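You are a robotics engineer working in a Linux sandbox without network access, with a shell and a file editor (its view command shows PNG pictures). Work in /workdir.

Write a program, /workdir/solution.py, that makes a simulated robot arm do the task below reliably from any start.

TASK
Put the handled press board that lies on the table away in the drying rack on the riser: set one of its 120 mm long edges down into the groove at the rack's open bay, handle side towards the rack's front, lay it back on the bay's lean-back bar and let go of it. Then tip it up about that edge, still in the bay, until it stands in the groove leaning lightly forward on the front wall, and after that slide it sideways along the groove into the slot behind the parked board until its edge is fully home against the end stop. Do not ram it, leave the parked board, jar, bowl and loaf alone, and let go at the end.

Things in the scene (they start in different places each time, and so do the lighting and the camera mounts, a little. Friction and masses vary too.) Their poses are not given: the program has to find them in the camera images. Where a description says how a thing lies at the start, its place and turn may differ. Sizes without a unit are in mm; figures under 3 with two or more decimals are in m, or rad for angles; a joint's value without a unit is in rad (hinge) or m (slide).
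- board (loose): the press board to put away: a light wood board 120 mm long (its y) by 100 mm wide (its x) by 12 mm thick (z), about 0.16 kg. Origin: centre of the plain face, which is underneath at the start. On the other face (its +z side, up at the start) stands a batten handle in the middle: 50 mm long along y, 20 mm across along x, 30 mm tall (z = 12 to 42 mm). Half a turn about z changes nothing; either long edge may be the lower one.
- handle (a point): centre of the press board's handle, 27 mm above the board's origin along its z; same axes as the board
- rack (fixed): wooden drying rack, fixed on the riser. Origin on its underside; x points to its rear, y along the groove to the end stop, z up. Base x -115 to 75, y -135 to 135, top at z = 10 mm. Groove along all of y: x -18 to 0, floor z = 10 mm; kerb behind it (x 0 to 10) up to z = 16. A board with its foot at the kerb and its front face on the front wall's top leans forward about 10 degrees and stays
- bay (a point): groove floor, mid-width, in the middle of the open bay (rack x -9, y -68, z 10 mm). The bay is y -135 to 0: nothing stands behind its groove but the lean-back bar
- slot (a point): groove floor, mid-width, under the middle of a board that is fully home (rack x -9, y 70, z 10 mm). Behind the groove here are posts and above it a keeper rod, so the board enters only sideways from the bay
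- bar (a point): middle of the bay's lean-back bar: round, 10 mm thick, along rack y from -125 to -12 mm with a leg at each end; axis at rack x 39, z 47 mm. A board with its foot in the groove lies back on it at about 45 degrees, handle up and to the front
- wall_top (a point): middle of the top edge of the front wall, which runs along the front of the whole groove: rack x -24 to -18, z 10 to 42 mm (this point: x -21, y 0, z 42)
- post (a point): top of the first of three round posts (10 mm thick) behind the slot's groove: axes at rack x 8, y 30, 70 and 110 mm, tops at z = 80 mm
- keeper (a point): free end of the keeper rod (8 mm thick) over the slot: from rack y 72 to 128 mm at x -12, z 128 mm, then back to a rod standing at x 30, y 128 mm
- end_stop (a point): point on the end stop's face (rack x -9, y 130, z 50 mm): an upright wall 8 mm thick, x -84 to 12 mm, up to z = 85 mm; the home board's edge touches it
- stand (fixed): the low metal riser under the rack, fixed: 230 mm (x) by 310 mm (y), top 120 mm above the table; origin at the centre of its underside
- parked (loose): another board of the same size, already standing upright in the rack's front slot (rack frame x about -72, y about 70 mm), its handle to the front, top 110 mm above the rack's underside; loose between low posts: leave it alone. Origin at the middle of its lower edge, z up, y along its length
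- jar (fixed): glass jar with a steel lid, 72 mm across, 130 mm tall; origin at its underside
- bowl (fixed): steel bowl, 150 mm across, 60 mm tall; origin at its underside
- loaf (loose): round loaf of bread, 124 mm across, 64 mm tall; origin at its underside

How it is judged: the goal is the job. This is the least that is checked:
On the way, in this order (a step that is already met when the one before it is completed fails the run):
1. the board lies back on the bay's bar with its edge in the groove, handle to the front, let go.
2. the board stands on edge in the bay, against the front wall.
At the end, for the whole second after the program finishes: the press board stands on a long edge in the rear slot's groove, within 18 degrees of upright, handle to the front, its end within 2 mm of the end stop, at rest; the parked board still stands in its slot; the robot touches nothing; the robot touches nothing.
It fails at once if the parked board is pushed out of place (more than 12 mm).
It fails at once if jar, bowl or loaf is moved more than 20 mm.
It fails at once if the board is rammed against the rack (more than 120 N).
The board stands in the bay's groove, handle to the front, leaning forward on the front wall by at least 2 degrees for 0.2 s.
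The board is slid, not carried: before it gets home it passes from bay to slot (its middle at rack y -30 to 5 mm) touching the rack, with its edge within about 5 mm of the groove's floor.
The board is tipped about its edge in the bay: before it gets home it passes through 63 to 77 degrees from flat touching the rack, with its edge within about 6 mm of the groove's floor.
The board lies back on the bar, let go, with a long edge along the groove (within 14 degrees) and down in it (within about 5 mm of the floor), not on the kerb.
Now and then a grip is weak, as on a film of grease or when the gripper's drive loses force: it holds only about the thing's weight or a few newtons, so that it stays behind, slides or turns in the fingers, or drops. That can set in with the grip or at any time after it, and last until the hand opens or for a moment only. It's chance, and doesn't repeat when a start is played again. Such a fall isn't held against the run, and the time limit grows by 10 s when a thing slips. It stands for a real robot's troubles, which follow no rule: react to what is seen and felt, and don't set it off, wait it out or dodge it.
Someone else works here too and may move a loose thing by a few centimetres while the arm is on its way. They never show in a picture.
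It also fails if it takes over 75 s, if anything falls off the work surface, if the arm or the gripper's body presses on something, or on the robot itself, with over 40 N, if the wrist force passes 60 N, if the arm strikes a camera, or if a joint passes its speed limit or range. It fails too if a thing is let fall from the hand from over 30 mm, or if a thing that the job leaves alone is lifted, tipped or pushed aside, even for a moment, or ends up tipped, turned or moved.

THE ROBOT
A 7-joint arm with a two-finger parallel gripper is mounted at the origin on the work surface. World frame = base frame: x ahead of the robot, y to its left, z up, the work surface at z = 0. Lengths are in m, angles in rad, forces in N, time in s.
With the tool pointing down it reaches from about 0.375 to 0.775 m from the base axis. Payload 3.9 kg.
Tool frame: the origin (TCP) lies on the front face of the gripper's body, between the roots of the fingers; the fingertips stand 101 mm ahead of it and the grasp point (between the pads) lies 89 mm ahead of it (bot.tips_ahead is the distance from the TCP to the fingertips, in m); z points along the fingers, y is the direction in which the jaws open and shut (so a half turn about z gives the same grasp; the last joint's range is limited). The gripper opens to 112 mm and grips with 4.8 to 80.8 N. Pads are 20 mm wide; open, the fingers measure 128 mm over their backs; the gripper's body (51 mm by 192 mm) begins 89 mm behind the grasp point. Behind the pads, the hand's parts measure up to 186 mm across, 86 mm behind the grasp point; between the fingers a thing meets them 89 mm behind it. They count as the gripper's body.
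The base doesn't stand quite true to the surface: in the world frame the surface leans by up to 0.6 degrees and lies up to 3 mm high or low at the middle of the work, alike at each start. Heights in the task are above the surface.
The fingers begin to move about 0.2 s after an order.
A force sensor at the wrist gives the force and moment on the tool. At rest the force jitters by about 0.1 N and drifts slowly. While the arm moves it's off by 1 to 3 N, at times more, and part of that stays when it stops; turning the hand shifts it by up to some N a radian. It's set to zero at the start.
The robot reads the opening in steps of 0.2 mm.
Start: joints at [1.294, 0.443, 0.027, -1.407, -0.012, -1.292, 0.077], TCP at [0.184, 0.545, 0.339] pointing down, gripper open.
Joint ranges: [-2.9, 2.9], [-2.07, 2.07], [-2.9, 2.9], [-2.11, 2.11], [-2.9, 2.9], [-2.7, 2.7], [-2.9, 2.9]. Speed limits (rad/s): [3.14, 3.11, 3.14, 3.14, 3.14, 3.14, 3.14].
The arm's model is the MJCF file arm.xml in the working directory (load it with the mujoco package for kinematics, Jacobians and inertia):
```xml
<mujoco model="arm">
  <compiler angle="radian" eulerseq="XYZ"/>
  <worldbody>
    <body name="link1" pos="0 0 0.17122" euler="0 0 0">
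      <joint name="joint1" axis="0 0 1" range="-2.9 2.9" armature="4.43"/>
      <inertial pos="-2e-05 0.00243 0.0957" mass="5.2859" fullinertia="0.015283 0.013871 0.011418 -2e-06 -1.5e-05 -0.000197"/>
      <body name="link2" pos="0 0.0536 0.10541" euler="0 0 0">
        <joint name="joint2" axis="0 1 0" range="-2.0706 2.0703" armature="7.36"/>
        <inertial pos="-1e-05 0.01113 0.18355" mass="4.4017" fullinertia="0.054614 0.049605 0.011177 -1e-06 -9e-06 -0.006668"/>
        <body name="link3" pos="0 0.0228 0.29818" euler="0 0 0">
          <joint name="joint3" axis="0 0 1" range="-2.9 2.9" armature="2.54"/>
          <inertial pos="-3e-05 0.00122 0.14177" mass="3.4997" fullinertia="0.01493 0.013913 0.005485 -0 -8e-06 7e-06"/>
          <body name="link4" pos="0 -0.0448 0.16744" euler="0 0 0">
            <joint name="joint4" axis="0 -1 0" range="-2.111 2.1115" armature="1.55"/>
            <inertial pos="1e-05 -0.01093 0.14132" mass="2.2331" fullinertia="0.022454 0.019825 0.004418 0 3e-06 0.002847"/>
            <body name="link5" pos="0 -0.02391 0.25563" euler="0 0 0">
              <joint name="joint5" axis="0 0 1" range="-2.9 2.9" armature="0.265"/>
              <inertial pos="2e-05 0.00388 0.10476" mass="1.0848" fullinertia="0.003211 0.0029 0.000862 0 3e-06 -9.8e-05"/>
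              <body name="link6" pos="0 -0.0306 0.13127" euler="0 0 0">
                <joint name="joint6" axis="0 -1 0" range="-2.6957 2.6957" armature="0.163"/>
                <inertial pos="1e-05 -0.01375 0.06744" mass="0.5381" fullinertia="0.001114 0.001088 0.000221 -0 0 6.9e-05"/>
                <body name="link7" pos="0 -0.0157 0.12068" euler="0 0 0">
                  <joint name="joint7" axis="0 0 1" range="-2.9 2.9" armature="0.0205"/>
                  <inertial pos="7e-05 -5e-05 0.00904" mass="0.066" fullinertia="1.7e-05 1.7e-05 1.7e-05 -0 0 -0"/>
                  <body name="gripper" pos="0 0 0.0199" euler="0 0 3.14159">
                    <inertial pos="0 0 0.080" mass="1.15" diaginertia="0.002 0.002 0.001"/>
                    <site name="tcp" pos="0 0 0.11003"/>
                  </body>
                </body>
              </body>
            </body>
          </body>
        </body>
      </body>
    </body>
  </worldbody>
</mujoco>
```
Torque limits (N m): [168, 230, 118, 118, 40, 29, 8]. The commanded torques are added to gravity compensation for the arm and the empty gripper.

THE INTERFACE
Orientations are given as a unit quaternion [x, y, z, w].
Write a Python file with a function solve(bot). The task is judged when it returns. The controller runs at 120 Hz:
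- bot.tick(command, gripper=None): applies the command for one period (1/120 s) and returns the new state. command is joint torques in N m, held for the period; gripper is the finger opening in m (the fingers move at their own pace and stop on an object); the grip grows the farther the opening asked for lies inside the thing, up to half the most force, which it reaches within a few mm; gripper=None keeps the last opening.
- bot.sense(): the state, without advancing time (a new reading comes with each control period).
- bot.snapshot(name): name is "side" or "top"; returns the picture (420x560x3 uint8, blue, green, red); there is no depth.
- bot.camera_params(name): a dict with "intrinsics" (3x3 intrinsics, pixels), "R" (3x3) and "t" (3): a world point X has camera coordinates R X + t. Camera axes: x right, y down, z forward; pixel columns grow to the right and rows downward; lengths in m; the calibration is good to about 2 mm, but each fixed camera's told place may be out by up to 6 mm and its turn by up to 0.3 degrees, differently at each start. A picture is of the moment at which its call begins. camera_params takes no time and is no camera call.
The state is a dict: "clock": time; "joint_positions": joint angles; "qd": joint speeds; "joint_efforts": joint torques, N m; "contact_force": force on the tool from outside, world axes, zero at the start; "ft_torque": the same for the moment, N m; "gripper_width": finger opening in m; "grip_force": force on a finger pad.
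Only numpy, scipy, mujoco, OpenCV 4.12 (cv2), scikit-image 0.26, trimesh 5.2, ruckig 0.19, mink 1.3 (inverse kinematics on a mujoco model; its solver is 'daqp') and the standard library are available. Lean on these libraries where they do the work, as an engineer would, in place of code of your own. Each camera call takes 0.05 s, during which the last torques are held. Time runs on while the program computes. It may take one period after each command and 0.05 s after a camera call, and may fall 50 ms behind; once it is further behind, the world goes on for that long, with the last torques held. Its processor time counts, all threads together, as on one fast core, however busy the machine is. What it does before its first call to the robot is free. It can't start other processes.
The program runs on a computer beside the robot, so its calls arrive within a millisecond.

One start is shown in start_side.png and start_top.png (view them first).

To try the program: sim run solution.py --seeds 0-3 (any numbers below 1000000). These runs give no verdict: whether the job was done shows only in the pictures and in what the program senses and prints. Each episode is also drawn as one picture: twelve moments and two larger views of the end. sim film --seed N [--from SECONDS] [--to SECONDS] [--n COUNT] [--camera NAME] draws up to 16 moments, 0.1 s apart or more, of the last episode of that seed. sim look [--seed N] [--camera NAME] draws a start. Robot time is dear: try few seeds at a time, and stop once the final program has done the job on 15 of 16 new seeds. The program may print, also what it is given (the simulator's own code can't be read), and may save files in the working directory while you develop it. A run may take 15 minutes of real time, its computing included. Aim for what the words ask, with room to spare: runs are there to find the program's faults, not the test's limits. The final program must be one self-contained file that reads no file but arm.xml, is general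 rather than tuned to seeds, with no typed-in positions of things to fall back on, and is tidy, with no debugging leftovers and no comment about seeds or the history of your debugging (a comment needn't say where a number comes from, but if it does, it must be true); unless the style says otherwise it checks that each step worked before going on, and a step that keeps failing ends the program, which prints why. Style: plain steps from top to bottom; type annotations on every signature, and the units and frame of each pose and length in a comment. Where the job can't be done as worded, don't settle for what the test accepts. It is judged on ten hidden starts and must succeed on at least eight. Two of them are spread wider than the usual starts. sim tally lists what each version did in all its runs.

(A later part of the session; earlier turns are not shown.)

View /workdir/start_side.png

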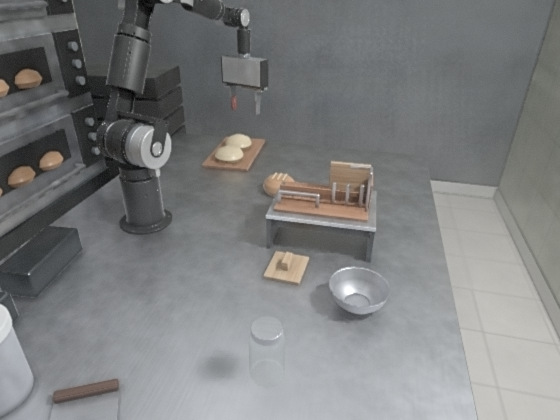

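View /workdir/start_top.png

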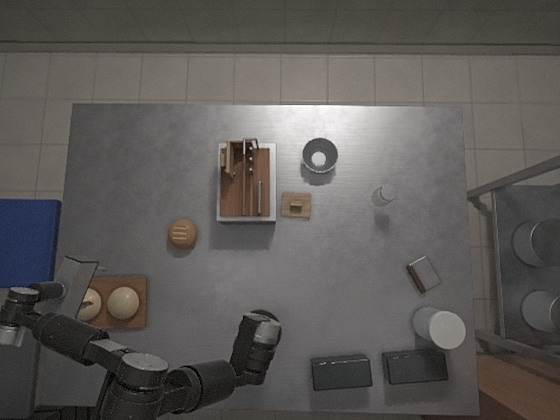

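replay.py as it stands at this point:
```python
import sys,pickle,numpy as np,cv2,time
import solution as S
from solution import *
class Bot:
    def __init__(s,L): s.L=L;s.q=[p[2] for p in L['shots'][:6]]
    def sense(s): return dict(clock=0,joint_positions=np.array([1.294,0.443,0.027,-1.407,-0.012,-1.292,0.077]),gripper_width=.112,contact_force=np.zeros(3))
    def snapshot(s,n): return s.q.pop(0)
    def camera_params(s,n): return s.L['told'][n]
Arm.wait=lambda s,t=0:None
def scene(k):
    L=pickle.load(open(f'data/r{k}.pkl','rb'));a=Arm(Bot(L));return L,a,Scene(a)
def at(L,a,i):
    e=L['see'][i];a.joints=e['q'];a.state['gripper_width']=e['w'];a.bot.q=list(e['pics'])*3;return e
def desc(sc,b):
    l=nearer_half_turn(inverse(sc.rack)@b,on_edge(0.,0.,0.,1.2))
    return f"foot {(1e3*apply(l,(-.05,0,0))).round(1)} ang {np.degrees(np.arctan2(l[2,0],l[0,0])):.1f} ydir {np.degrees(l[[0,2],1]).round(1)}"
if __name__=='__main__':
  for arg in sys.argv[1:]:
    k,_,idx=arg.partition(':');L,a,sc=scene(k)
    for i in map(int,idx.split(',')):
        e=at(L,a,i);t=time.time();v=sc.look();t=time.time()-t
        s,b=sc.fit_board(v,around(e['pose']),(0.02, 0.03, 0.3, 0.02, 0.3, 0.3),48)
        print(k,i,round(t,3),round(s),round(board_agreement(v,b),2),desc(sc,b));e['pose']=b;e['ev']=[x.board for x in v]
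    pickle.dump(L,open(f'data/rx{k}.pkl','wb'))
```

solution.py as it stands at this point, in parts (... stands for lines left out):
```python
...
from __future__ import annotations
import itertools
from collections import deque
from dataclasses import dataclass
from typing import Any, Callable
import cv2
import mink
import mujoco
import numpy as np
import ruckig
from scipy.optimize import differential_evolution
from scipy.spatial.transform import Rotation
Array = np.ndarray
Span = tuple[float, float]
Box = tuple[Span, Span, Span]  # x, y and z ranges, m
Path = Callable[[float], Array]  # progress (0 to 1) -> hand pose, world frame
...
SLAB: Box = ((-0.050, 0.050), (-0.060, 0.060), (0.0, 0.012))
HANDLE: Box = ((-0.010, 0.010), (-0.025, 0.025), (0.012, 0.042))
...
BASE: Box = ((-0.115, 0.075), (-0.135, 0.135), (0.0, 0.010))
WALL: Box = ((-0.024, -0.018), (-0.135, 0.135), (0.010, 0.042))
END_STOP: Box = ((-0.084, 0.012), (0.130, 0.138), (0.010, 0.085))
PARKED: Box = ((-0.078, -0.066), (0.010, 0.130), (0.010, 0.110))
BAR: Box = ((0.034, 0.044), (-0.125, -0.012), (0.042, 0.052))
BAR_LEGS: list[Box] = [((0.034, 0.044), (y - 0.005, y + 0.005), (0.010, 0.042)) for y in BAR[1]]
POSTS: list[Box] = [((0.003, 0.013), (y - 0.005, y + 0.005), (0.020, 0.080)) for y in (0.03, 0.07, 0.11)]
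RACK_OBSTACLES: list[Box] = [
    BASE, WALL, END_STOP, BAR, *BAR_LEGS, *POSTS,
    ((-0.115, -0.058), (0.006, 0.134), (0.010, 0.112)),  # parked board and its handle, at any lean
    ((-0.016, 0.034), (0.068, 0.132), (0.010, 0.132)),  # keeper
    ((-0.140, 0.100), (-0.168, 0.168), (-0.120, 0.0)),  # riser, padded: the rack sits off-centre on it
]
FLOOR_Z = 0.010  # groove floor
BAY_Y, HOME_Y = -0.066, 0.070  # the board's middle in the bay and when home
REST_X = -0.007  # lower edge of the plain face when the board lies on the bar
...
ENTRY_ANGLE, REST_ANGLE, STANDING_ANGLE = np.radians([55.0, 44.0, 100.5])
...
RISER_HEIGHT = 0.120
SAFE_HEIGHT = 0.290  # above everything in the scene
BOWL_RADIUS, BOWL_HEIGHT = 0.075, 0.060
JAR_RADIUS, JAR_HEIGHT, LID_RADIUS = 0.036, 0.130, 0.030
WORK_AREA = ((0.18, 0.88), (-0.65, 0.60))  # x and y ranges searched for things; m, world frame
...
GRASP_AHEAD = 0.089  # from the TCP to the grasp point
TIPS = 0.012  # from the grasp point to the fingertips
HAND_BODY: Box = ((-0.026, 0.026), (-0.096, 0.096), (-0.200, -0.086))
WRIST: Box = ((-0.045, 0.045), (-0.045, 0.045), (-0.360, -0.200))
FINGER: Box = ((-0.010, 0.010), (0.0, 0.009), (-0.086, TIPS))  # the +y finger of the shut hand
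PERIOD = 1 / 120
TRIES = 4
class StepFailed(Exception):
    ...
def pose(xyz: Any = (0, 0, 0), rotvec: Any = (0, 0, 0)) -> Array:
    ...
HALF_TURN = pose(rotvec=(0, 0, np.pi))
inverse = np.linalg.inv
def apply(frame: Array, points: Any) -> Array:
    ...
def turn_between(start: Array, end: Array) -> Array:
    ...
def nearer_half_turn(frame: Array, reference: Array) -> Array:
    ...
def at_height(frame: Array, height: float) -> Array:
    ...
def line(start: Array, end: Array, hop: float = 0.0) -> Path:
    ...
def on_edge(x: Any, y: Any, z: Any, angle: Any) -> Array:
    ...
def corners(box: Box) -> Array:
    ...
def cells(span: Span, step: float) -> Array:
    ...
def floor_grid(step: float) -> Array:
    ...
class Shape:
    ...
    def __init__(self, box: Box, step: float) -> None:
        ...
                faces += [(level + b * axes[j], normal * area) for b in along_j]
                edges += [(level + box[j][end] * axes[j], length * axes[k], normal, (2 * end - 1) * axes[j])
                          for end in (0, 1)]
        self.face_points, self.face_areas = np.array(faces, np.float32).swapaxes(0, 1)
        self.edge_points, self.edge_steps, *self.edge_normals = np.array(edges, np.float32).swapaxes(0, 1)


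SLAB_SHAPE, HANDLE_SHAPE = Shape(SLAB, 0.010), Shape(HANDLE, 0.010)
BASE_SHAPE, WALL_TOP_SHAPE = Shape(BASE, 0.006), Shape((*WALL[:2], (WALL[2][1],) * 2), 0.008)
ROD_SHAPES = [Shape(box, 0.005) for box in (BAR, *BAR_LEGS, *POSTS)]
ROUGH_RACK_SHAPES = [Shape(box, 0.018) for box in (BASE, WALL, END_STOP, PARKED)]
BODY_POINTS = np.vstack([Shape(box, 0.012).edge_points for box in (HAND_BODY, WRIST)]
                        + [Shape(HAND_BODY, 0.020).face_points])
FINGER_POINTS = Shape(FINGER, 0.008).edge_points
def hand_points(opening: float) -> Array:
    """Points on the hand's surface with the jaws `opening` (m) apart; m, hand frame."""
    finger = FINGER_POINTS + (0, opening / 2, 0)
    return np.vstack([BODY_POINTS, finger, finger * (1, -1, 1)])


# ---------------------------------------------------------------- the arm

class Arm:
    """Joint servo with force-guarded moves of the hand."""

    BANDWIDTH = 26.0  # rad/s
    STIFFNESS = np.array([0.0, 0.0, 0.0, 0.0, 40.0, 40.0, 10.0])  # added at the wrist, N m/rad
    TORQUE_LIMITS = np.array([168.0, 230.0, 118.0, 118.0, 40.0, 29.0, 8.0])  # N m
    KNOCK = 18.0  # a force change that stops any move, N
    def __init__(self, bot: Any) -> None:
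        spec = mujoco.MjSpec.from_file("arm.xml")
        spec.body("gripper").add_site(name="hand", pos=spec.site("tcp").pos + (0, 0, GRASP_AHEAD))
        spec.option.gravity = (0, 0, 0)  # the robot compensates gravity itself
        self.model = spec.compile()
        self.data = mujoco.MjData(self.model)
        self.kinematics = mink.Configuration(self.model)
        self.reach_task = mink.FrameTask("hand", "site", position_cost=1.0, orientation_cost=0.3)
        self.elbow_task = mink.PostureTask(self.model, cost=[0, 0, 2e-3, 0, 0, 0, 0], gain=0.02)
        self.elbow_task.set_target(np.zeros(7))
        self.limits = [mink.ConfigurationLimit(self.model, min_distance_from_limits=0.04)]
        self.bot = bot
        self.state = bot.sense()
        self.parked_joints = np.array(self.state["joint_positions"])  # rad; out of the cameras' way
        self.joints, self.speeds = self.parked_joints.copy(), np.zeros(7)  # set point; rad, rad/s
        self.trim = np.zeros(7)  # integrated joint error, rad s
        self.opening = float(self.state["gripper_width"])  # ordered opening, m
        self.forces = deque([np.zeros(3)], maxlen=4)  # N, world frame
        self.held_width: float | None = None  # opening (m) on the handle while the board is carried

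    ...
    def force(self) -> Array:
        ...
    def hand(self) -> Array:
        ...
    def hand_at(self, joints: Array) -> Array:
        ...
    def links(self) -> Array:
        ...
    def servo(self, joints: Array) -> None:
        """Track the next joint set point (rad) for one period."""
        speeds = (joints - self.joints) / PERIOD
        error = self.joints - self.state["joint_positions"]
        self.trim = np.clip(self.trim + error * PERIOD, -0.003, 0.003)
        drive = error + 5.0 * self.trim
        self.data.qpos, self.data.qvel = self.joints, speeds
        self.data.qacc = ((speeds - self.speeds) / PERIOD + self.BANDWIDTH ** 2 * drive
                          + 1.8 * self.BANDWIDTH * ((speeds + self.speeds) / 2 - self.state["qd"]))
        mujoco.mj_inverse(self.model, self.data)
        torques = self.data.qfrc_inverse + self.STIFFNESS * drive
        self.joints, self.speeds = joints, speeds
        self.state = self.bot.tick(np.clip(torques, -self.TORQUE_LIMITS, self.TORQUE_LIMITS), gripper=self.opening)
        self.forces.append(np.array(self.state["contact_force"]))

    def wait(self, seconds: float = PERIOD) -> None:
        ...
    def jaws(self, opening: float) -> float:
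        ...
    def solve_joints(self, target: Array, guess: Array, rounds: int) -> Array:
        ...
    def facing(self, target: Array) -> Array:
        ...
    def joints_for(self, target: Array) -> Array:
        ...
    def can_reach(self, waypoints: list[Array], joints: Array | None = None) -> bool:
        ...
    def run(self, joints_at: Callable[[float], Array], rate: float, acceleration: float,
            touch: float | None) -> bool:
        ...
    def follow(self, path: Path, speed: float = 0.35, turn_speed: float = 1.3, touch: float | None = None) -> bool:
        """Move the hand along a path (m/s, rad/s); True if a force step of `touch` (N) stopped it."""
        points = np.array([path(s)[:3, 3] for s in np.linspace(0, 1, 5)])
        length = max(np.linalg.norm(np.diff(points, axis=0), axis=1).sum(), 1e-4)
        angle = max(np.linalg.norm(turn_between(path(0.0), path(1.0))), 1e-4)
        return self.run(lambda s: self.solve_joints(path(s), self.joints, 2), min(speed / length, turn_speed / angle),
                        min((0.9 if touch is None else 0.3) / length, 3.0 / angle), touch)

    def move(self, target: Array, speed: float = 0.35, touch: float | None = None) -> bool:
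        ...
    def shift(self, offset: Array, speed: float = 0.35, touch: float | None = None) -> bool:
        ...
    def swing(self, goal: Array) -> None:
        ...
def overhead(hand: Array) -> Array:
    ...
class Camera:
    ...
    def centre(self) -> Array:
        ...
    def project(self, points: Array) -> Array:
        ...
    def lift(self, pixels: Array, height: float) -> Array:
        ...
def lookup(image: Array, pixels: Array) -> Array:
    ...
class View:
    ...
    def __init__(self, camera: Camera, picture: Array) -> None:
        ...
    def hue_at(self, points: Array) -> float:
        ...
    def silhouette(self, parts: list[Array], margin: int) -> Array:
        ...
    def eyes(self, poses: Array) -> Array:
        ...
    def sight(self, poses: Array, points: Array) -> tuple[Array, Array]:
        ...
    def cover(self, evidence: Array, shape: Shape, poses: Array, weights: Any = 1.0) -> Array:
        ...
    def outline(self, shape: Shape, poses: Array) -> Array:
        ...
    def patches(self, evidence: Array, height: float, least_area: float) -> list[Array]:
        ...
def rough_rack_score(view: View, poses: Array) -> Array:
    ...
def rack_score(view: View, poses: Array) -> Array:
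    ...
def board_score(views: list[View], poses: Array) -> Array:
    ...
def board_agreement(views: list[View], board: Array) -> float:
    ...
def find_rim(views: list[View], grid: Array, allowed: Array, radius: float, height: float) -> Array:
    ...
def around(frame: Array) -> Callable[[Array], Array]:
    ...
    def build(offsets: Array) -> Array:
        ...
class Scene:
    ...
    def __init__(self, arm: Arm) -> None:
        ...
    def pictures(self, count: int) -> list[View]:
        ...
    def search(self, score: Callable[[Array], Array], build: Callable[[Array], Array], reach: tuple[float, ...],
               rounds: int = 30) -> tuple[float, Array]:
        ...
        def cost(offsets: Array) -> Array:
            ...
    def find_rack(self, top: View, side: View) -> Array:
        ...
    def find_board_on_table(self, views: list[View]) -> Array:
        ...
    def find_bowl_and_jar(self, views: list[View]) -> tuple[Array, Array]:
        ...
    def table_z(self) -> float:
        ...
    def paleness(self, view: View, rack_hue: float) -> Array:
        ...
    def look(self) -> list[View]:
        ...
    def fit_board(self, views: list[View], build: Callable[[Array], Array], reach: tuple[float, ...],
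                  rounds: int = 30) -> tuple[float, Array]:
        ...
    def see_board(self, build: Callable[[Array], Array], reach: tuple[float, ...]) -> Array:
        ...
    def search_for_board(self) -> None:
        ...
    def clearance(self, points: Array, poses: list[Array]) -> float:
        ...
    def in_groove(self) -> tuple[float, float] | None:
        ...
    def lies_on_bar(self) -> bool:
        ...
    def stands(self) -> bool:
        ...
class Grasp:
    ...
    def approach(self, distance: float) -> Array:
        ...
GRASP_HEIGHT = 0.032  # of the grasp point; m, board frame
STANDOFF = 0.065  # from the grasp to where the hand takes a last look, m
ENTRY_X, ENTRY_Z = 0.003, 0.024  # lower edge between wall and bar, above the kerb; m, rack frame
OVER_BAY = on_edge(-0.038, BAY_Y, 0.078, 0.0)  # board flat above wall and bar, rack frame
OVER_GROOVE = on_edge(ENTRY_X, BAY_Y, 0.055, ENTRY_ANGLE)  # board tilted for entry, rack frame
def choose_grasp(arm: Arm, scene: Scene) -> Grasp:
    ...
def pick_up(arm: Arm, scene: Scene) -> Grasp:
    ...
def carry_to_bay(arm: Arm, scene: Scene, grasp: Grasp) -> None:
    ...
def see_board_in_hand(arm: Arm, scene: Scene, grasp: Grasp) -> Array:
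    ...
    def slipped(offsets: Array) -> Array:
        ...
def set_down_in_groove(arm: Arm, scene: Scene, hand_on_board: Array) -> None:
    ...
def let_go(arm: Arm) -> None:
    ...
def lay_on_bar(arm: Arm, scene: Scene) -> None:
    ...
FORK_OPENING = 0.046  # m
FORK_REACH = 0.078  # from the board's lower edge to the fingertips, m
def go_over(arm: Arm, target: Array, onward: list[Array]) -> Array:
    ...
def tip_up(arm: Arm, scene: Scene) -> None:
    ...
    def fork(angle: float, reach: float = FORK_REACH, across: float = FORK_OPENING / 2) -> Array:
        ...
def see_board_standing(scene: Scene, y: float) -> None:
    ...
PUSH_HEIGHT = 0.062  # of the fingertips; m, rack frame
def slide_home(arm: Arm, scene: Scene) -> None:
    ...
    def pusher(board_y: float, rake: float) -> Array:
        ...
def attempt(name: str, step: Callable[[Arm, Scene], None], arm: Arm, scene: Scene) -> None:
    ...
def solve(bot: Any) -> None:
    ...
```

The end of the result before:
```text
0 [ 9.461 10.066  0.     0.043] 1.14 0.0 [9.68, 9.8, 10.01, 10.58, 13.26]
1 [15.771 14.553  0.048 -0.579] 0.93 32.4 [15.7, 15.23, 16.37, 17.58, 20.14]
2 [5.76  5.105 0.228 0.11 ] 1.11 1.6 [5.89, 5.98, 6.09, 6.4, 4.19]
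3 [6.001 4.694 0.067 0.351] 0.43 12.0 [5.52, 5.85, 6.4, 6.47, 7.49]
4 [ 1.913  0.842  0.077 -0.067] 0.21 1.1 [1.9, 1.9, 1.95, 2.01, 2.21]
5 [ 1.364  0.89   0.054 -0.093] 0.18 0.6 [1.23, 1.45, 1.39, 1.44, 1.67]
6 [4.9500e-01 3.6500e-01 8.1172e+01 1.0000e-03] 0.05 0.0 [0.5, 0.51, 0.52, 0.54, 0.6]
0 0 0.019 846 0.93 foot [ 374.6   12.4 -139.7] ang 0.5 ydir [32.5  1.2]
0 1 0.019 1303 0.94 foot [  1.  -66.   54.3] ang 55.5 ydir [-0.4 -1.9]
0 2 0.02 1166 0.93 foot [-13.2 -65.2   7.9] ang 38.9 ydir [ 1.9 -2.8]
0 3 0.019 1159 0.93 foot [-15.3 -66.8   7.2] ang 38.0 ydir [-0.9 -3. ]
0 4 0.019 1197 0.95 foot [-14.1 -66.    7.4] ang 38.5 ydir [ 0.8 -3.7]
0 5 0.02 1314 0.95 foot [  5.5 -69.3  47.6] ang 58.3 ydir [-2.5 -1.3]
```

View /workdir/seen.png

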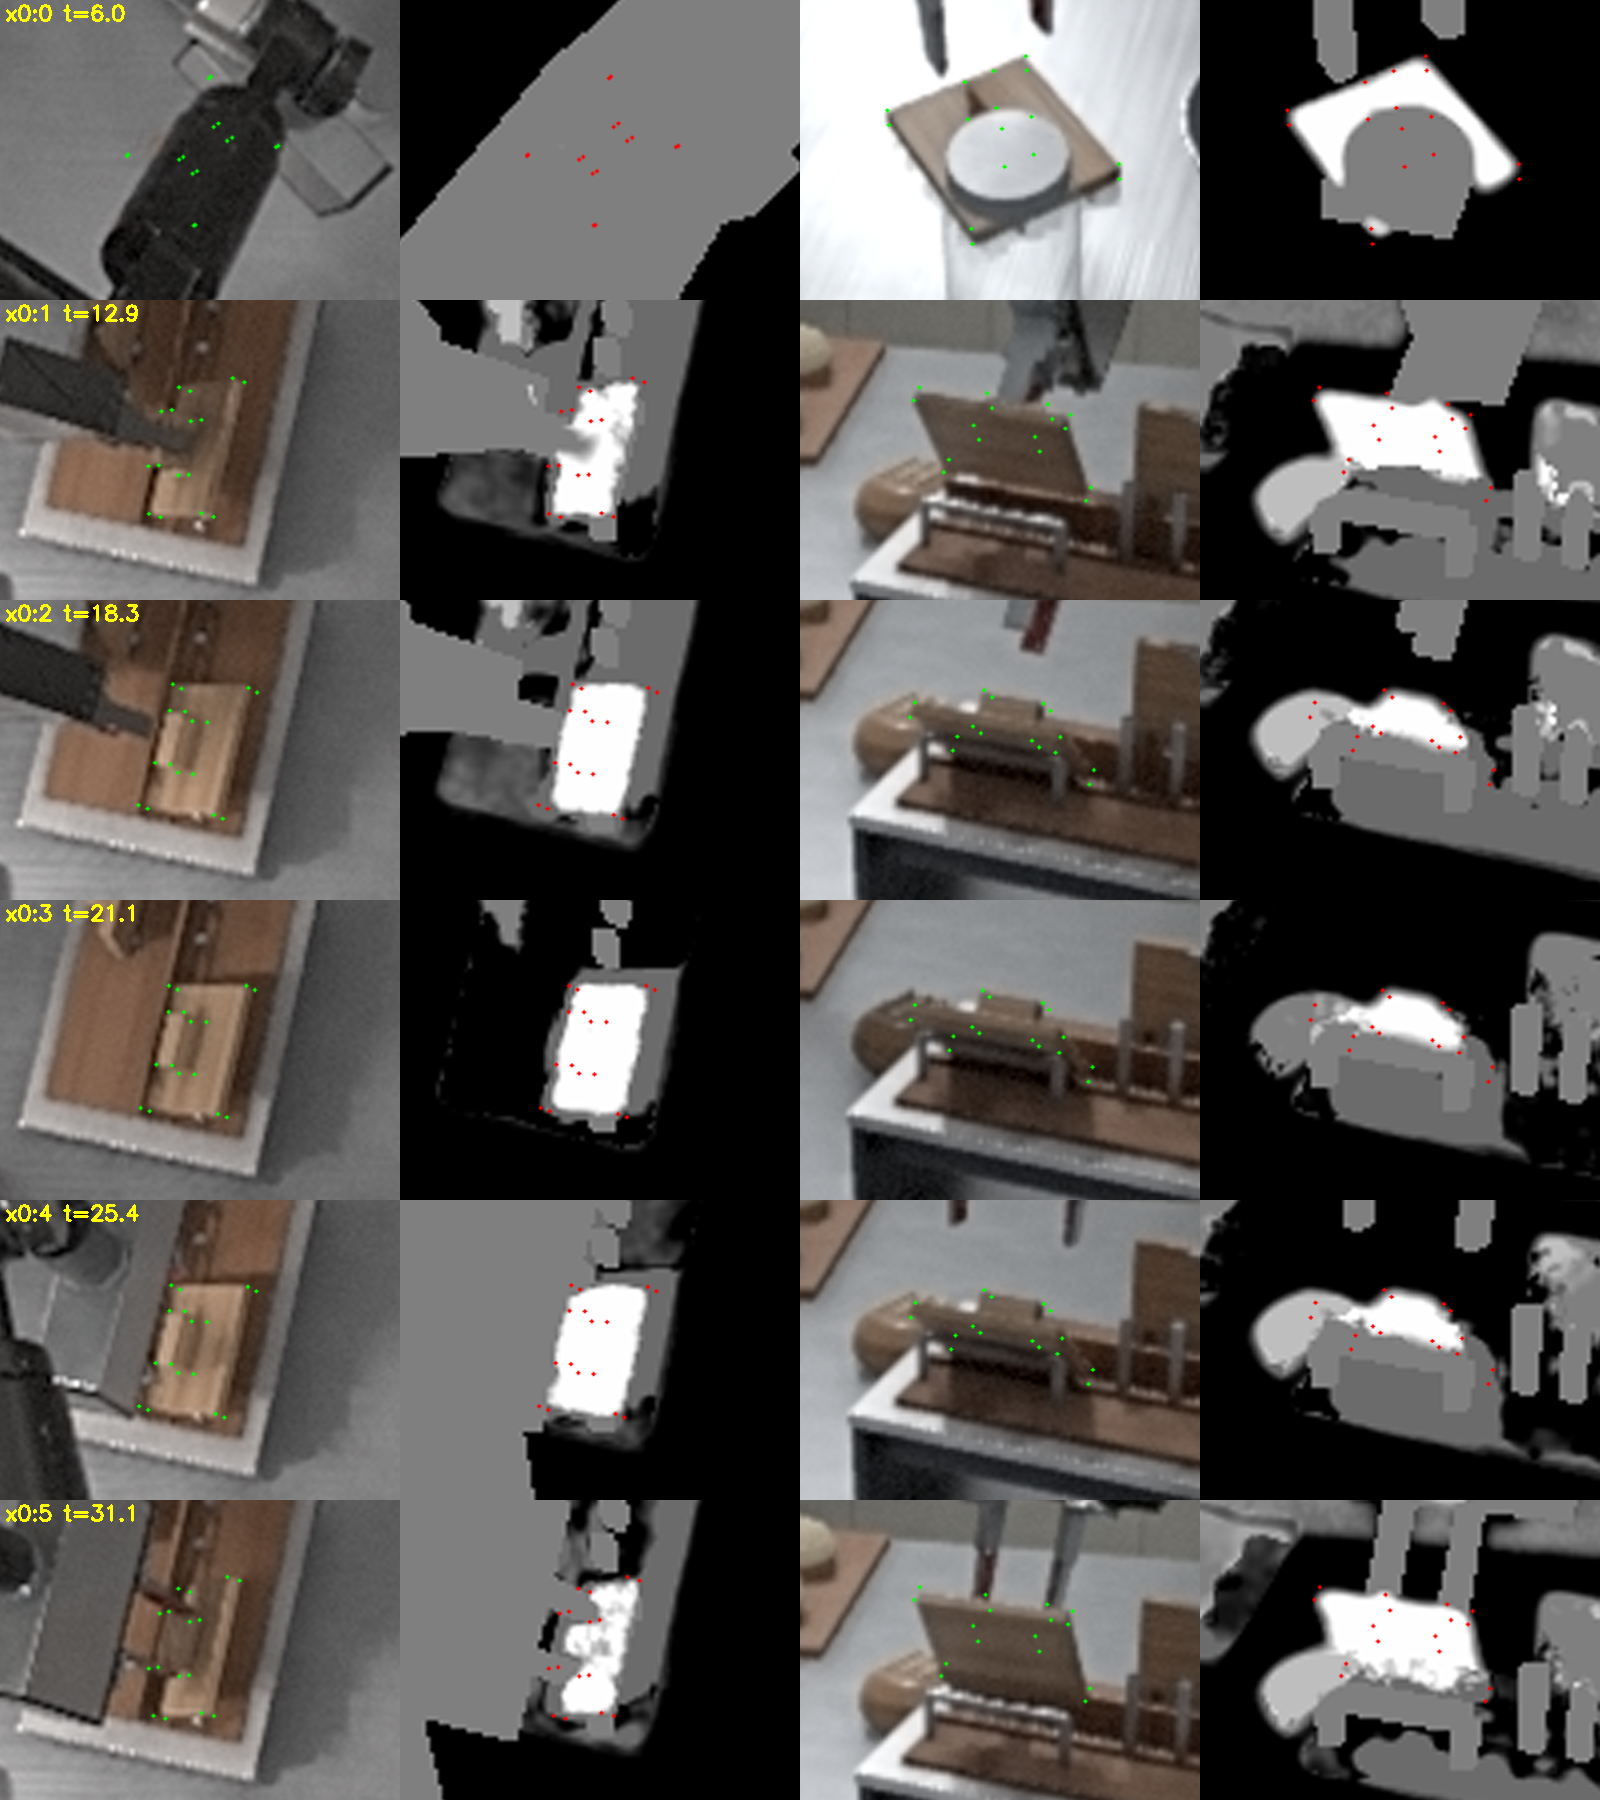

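```bash
cd /workdir; python3 - <<'E'
s=open('solution.py').read()
s=s.replace("Shape(SLAB, 0.010), Shape(HANDLE, 0.010)","Shape(SLAB, 0.006), Shape(HANDLE, 0.007)")
s=s.replace('''    TORQUE_LIMITS =''','''    DRY_FRICTION = np.array([8.5, 14.0, 5.2, 5.3, 1.7, 1.2, 0.45])  # N m
    VISCOUS_FRICTION = np.array([9.0, 13.0, 4.5, 4.5, 0.8, 0.8, 0.3])  # N m s/rad
    TORQUE_LIMITS =''')
s=s.replace('''        torques = self.data.qfrc_inverse + self.STIFFNESS * drive
''','''        friction = self.DRY_FRICTION * np.tanh(speeds / 0.003) + self.VISCOUS_FRICTION * speeds
        torques = self.data.qfrc_inverse + self.STIFFNESS * drive + friction
''')
s=s.replace("        self.elbow_task.set_target(np.zeros(7))\n","")
s=s.replace("        self.joints, self.speeds = self.parked_joints.copy()","        self.elbow_task.set_target(self.parked_joints)\n        self.joints, self.speeds = self.parked_joints.copy()")
s=s.replace('''        """Move the hand along a path (m/s, rad/s); True if a force step of `touch` (N) stopped it."""
''','''        """Move the hand along a path (m/s, rad/s); True if a force step of `touch` (N) stopped it."""
        if touch is not None:
            self.wait(0.12)  # lets the force reading settle
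''')
open('solution.py','w').write(s)
E
OMP_NUM_THREADS=1 python3 replay.py 0:0,1,2,3,4,5; cat > t5.py <<'E'
from replay import *
L,a,sc=scene(0);e=at(L,a,3);v=sc.look();rows=[]
s0,free=sc.fit_board(v,around(e['pose']),(0.02, 0.03, 0.3, 0.02, 0.3, 0.3),48)
s1,con=sc.fit_board(v,lambda o:sc.rack@on_edge(-.008+o[:,0],BAY_Y+o[:,1],.01,np.radians(43)+o[:,2]),(.002,.02,.02))
print(s0,s1,desc(sc,con))
for b in(free,con):
    r=[]
    for vv,p in zip(v,e['pics']):
        f=12;im=cv2.resize(p,None,fx=f,fy=f,interpolation=cv2.INTER_CUBIC)
        for bx in(SLAB,HANDLE):
            for q in (vv.camera.project(apply(b,corners(bx)))+.5)*f: cv2.circle(im,tuple(q.astype(int)),3,(0,255,0),-1)
        for bx in(WALL,BAR):
            for q in (vv.camera.project(apply(sc.rack,corners(bx)))+.5)*f: cv2.circle(im,tuple(q.astype(int)),3,(255,0,0),-1)
        r.append(cv2.getRectSubPix(im,(800,600),tuple(vv.camera.project(con[:3,3])*f)))
    rows.append(np.hstack(r))
cv2.imwrite('z.png',np.vstack(rows))
E
python3 t5.py
```

View /workdir/z.png

```text
0 0 0.019 808 0.88 foot [ 374.2   11.8 -141.1] ang 2.0 ydir [31.8  1.1]
0 1 0.019 1278 0.93 foot [ -0.5 -67.2  56. ] ang 54.0 ydir [-1.1 -2.3]
0 2 0.019 1154 0.94 foot [ -9.6 -65.1   8.3] ang 42.4 ydir [-0.6 -0.7]
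0 3 0.02 1154 0.94 foot [ -9.1 -64.8   8.6] ang 42.7 ydir [-0.4 -1. ]
0 4 0.017 1164 0.94 foot [-12.8 -66.7   7.6] ang 39.5 ydir [ 0.1 -3.1]
0 5 0.017 1277 0.94 foot [  5.6 -68.9  46.8] ang 58.6 ydir [-1.8 -0.9]
1153.6398453712463 1149.922816991806 foot [ -9.1 -64.3  10. ] ang 42.3 ydir [-0.  0.]
```

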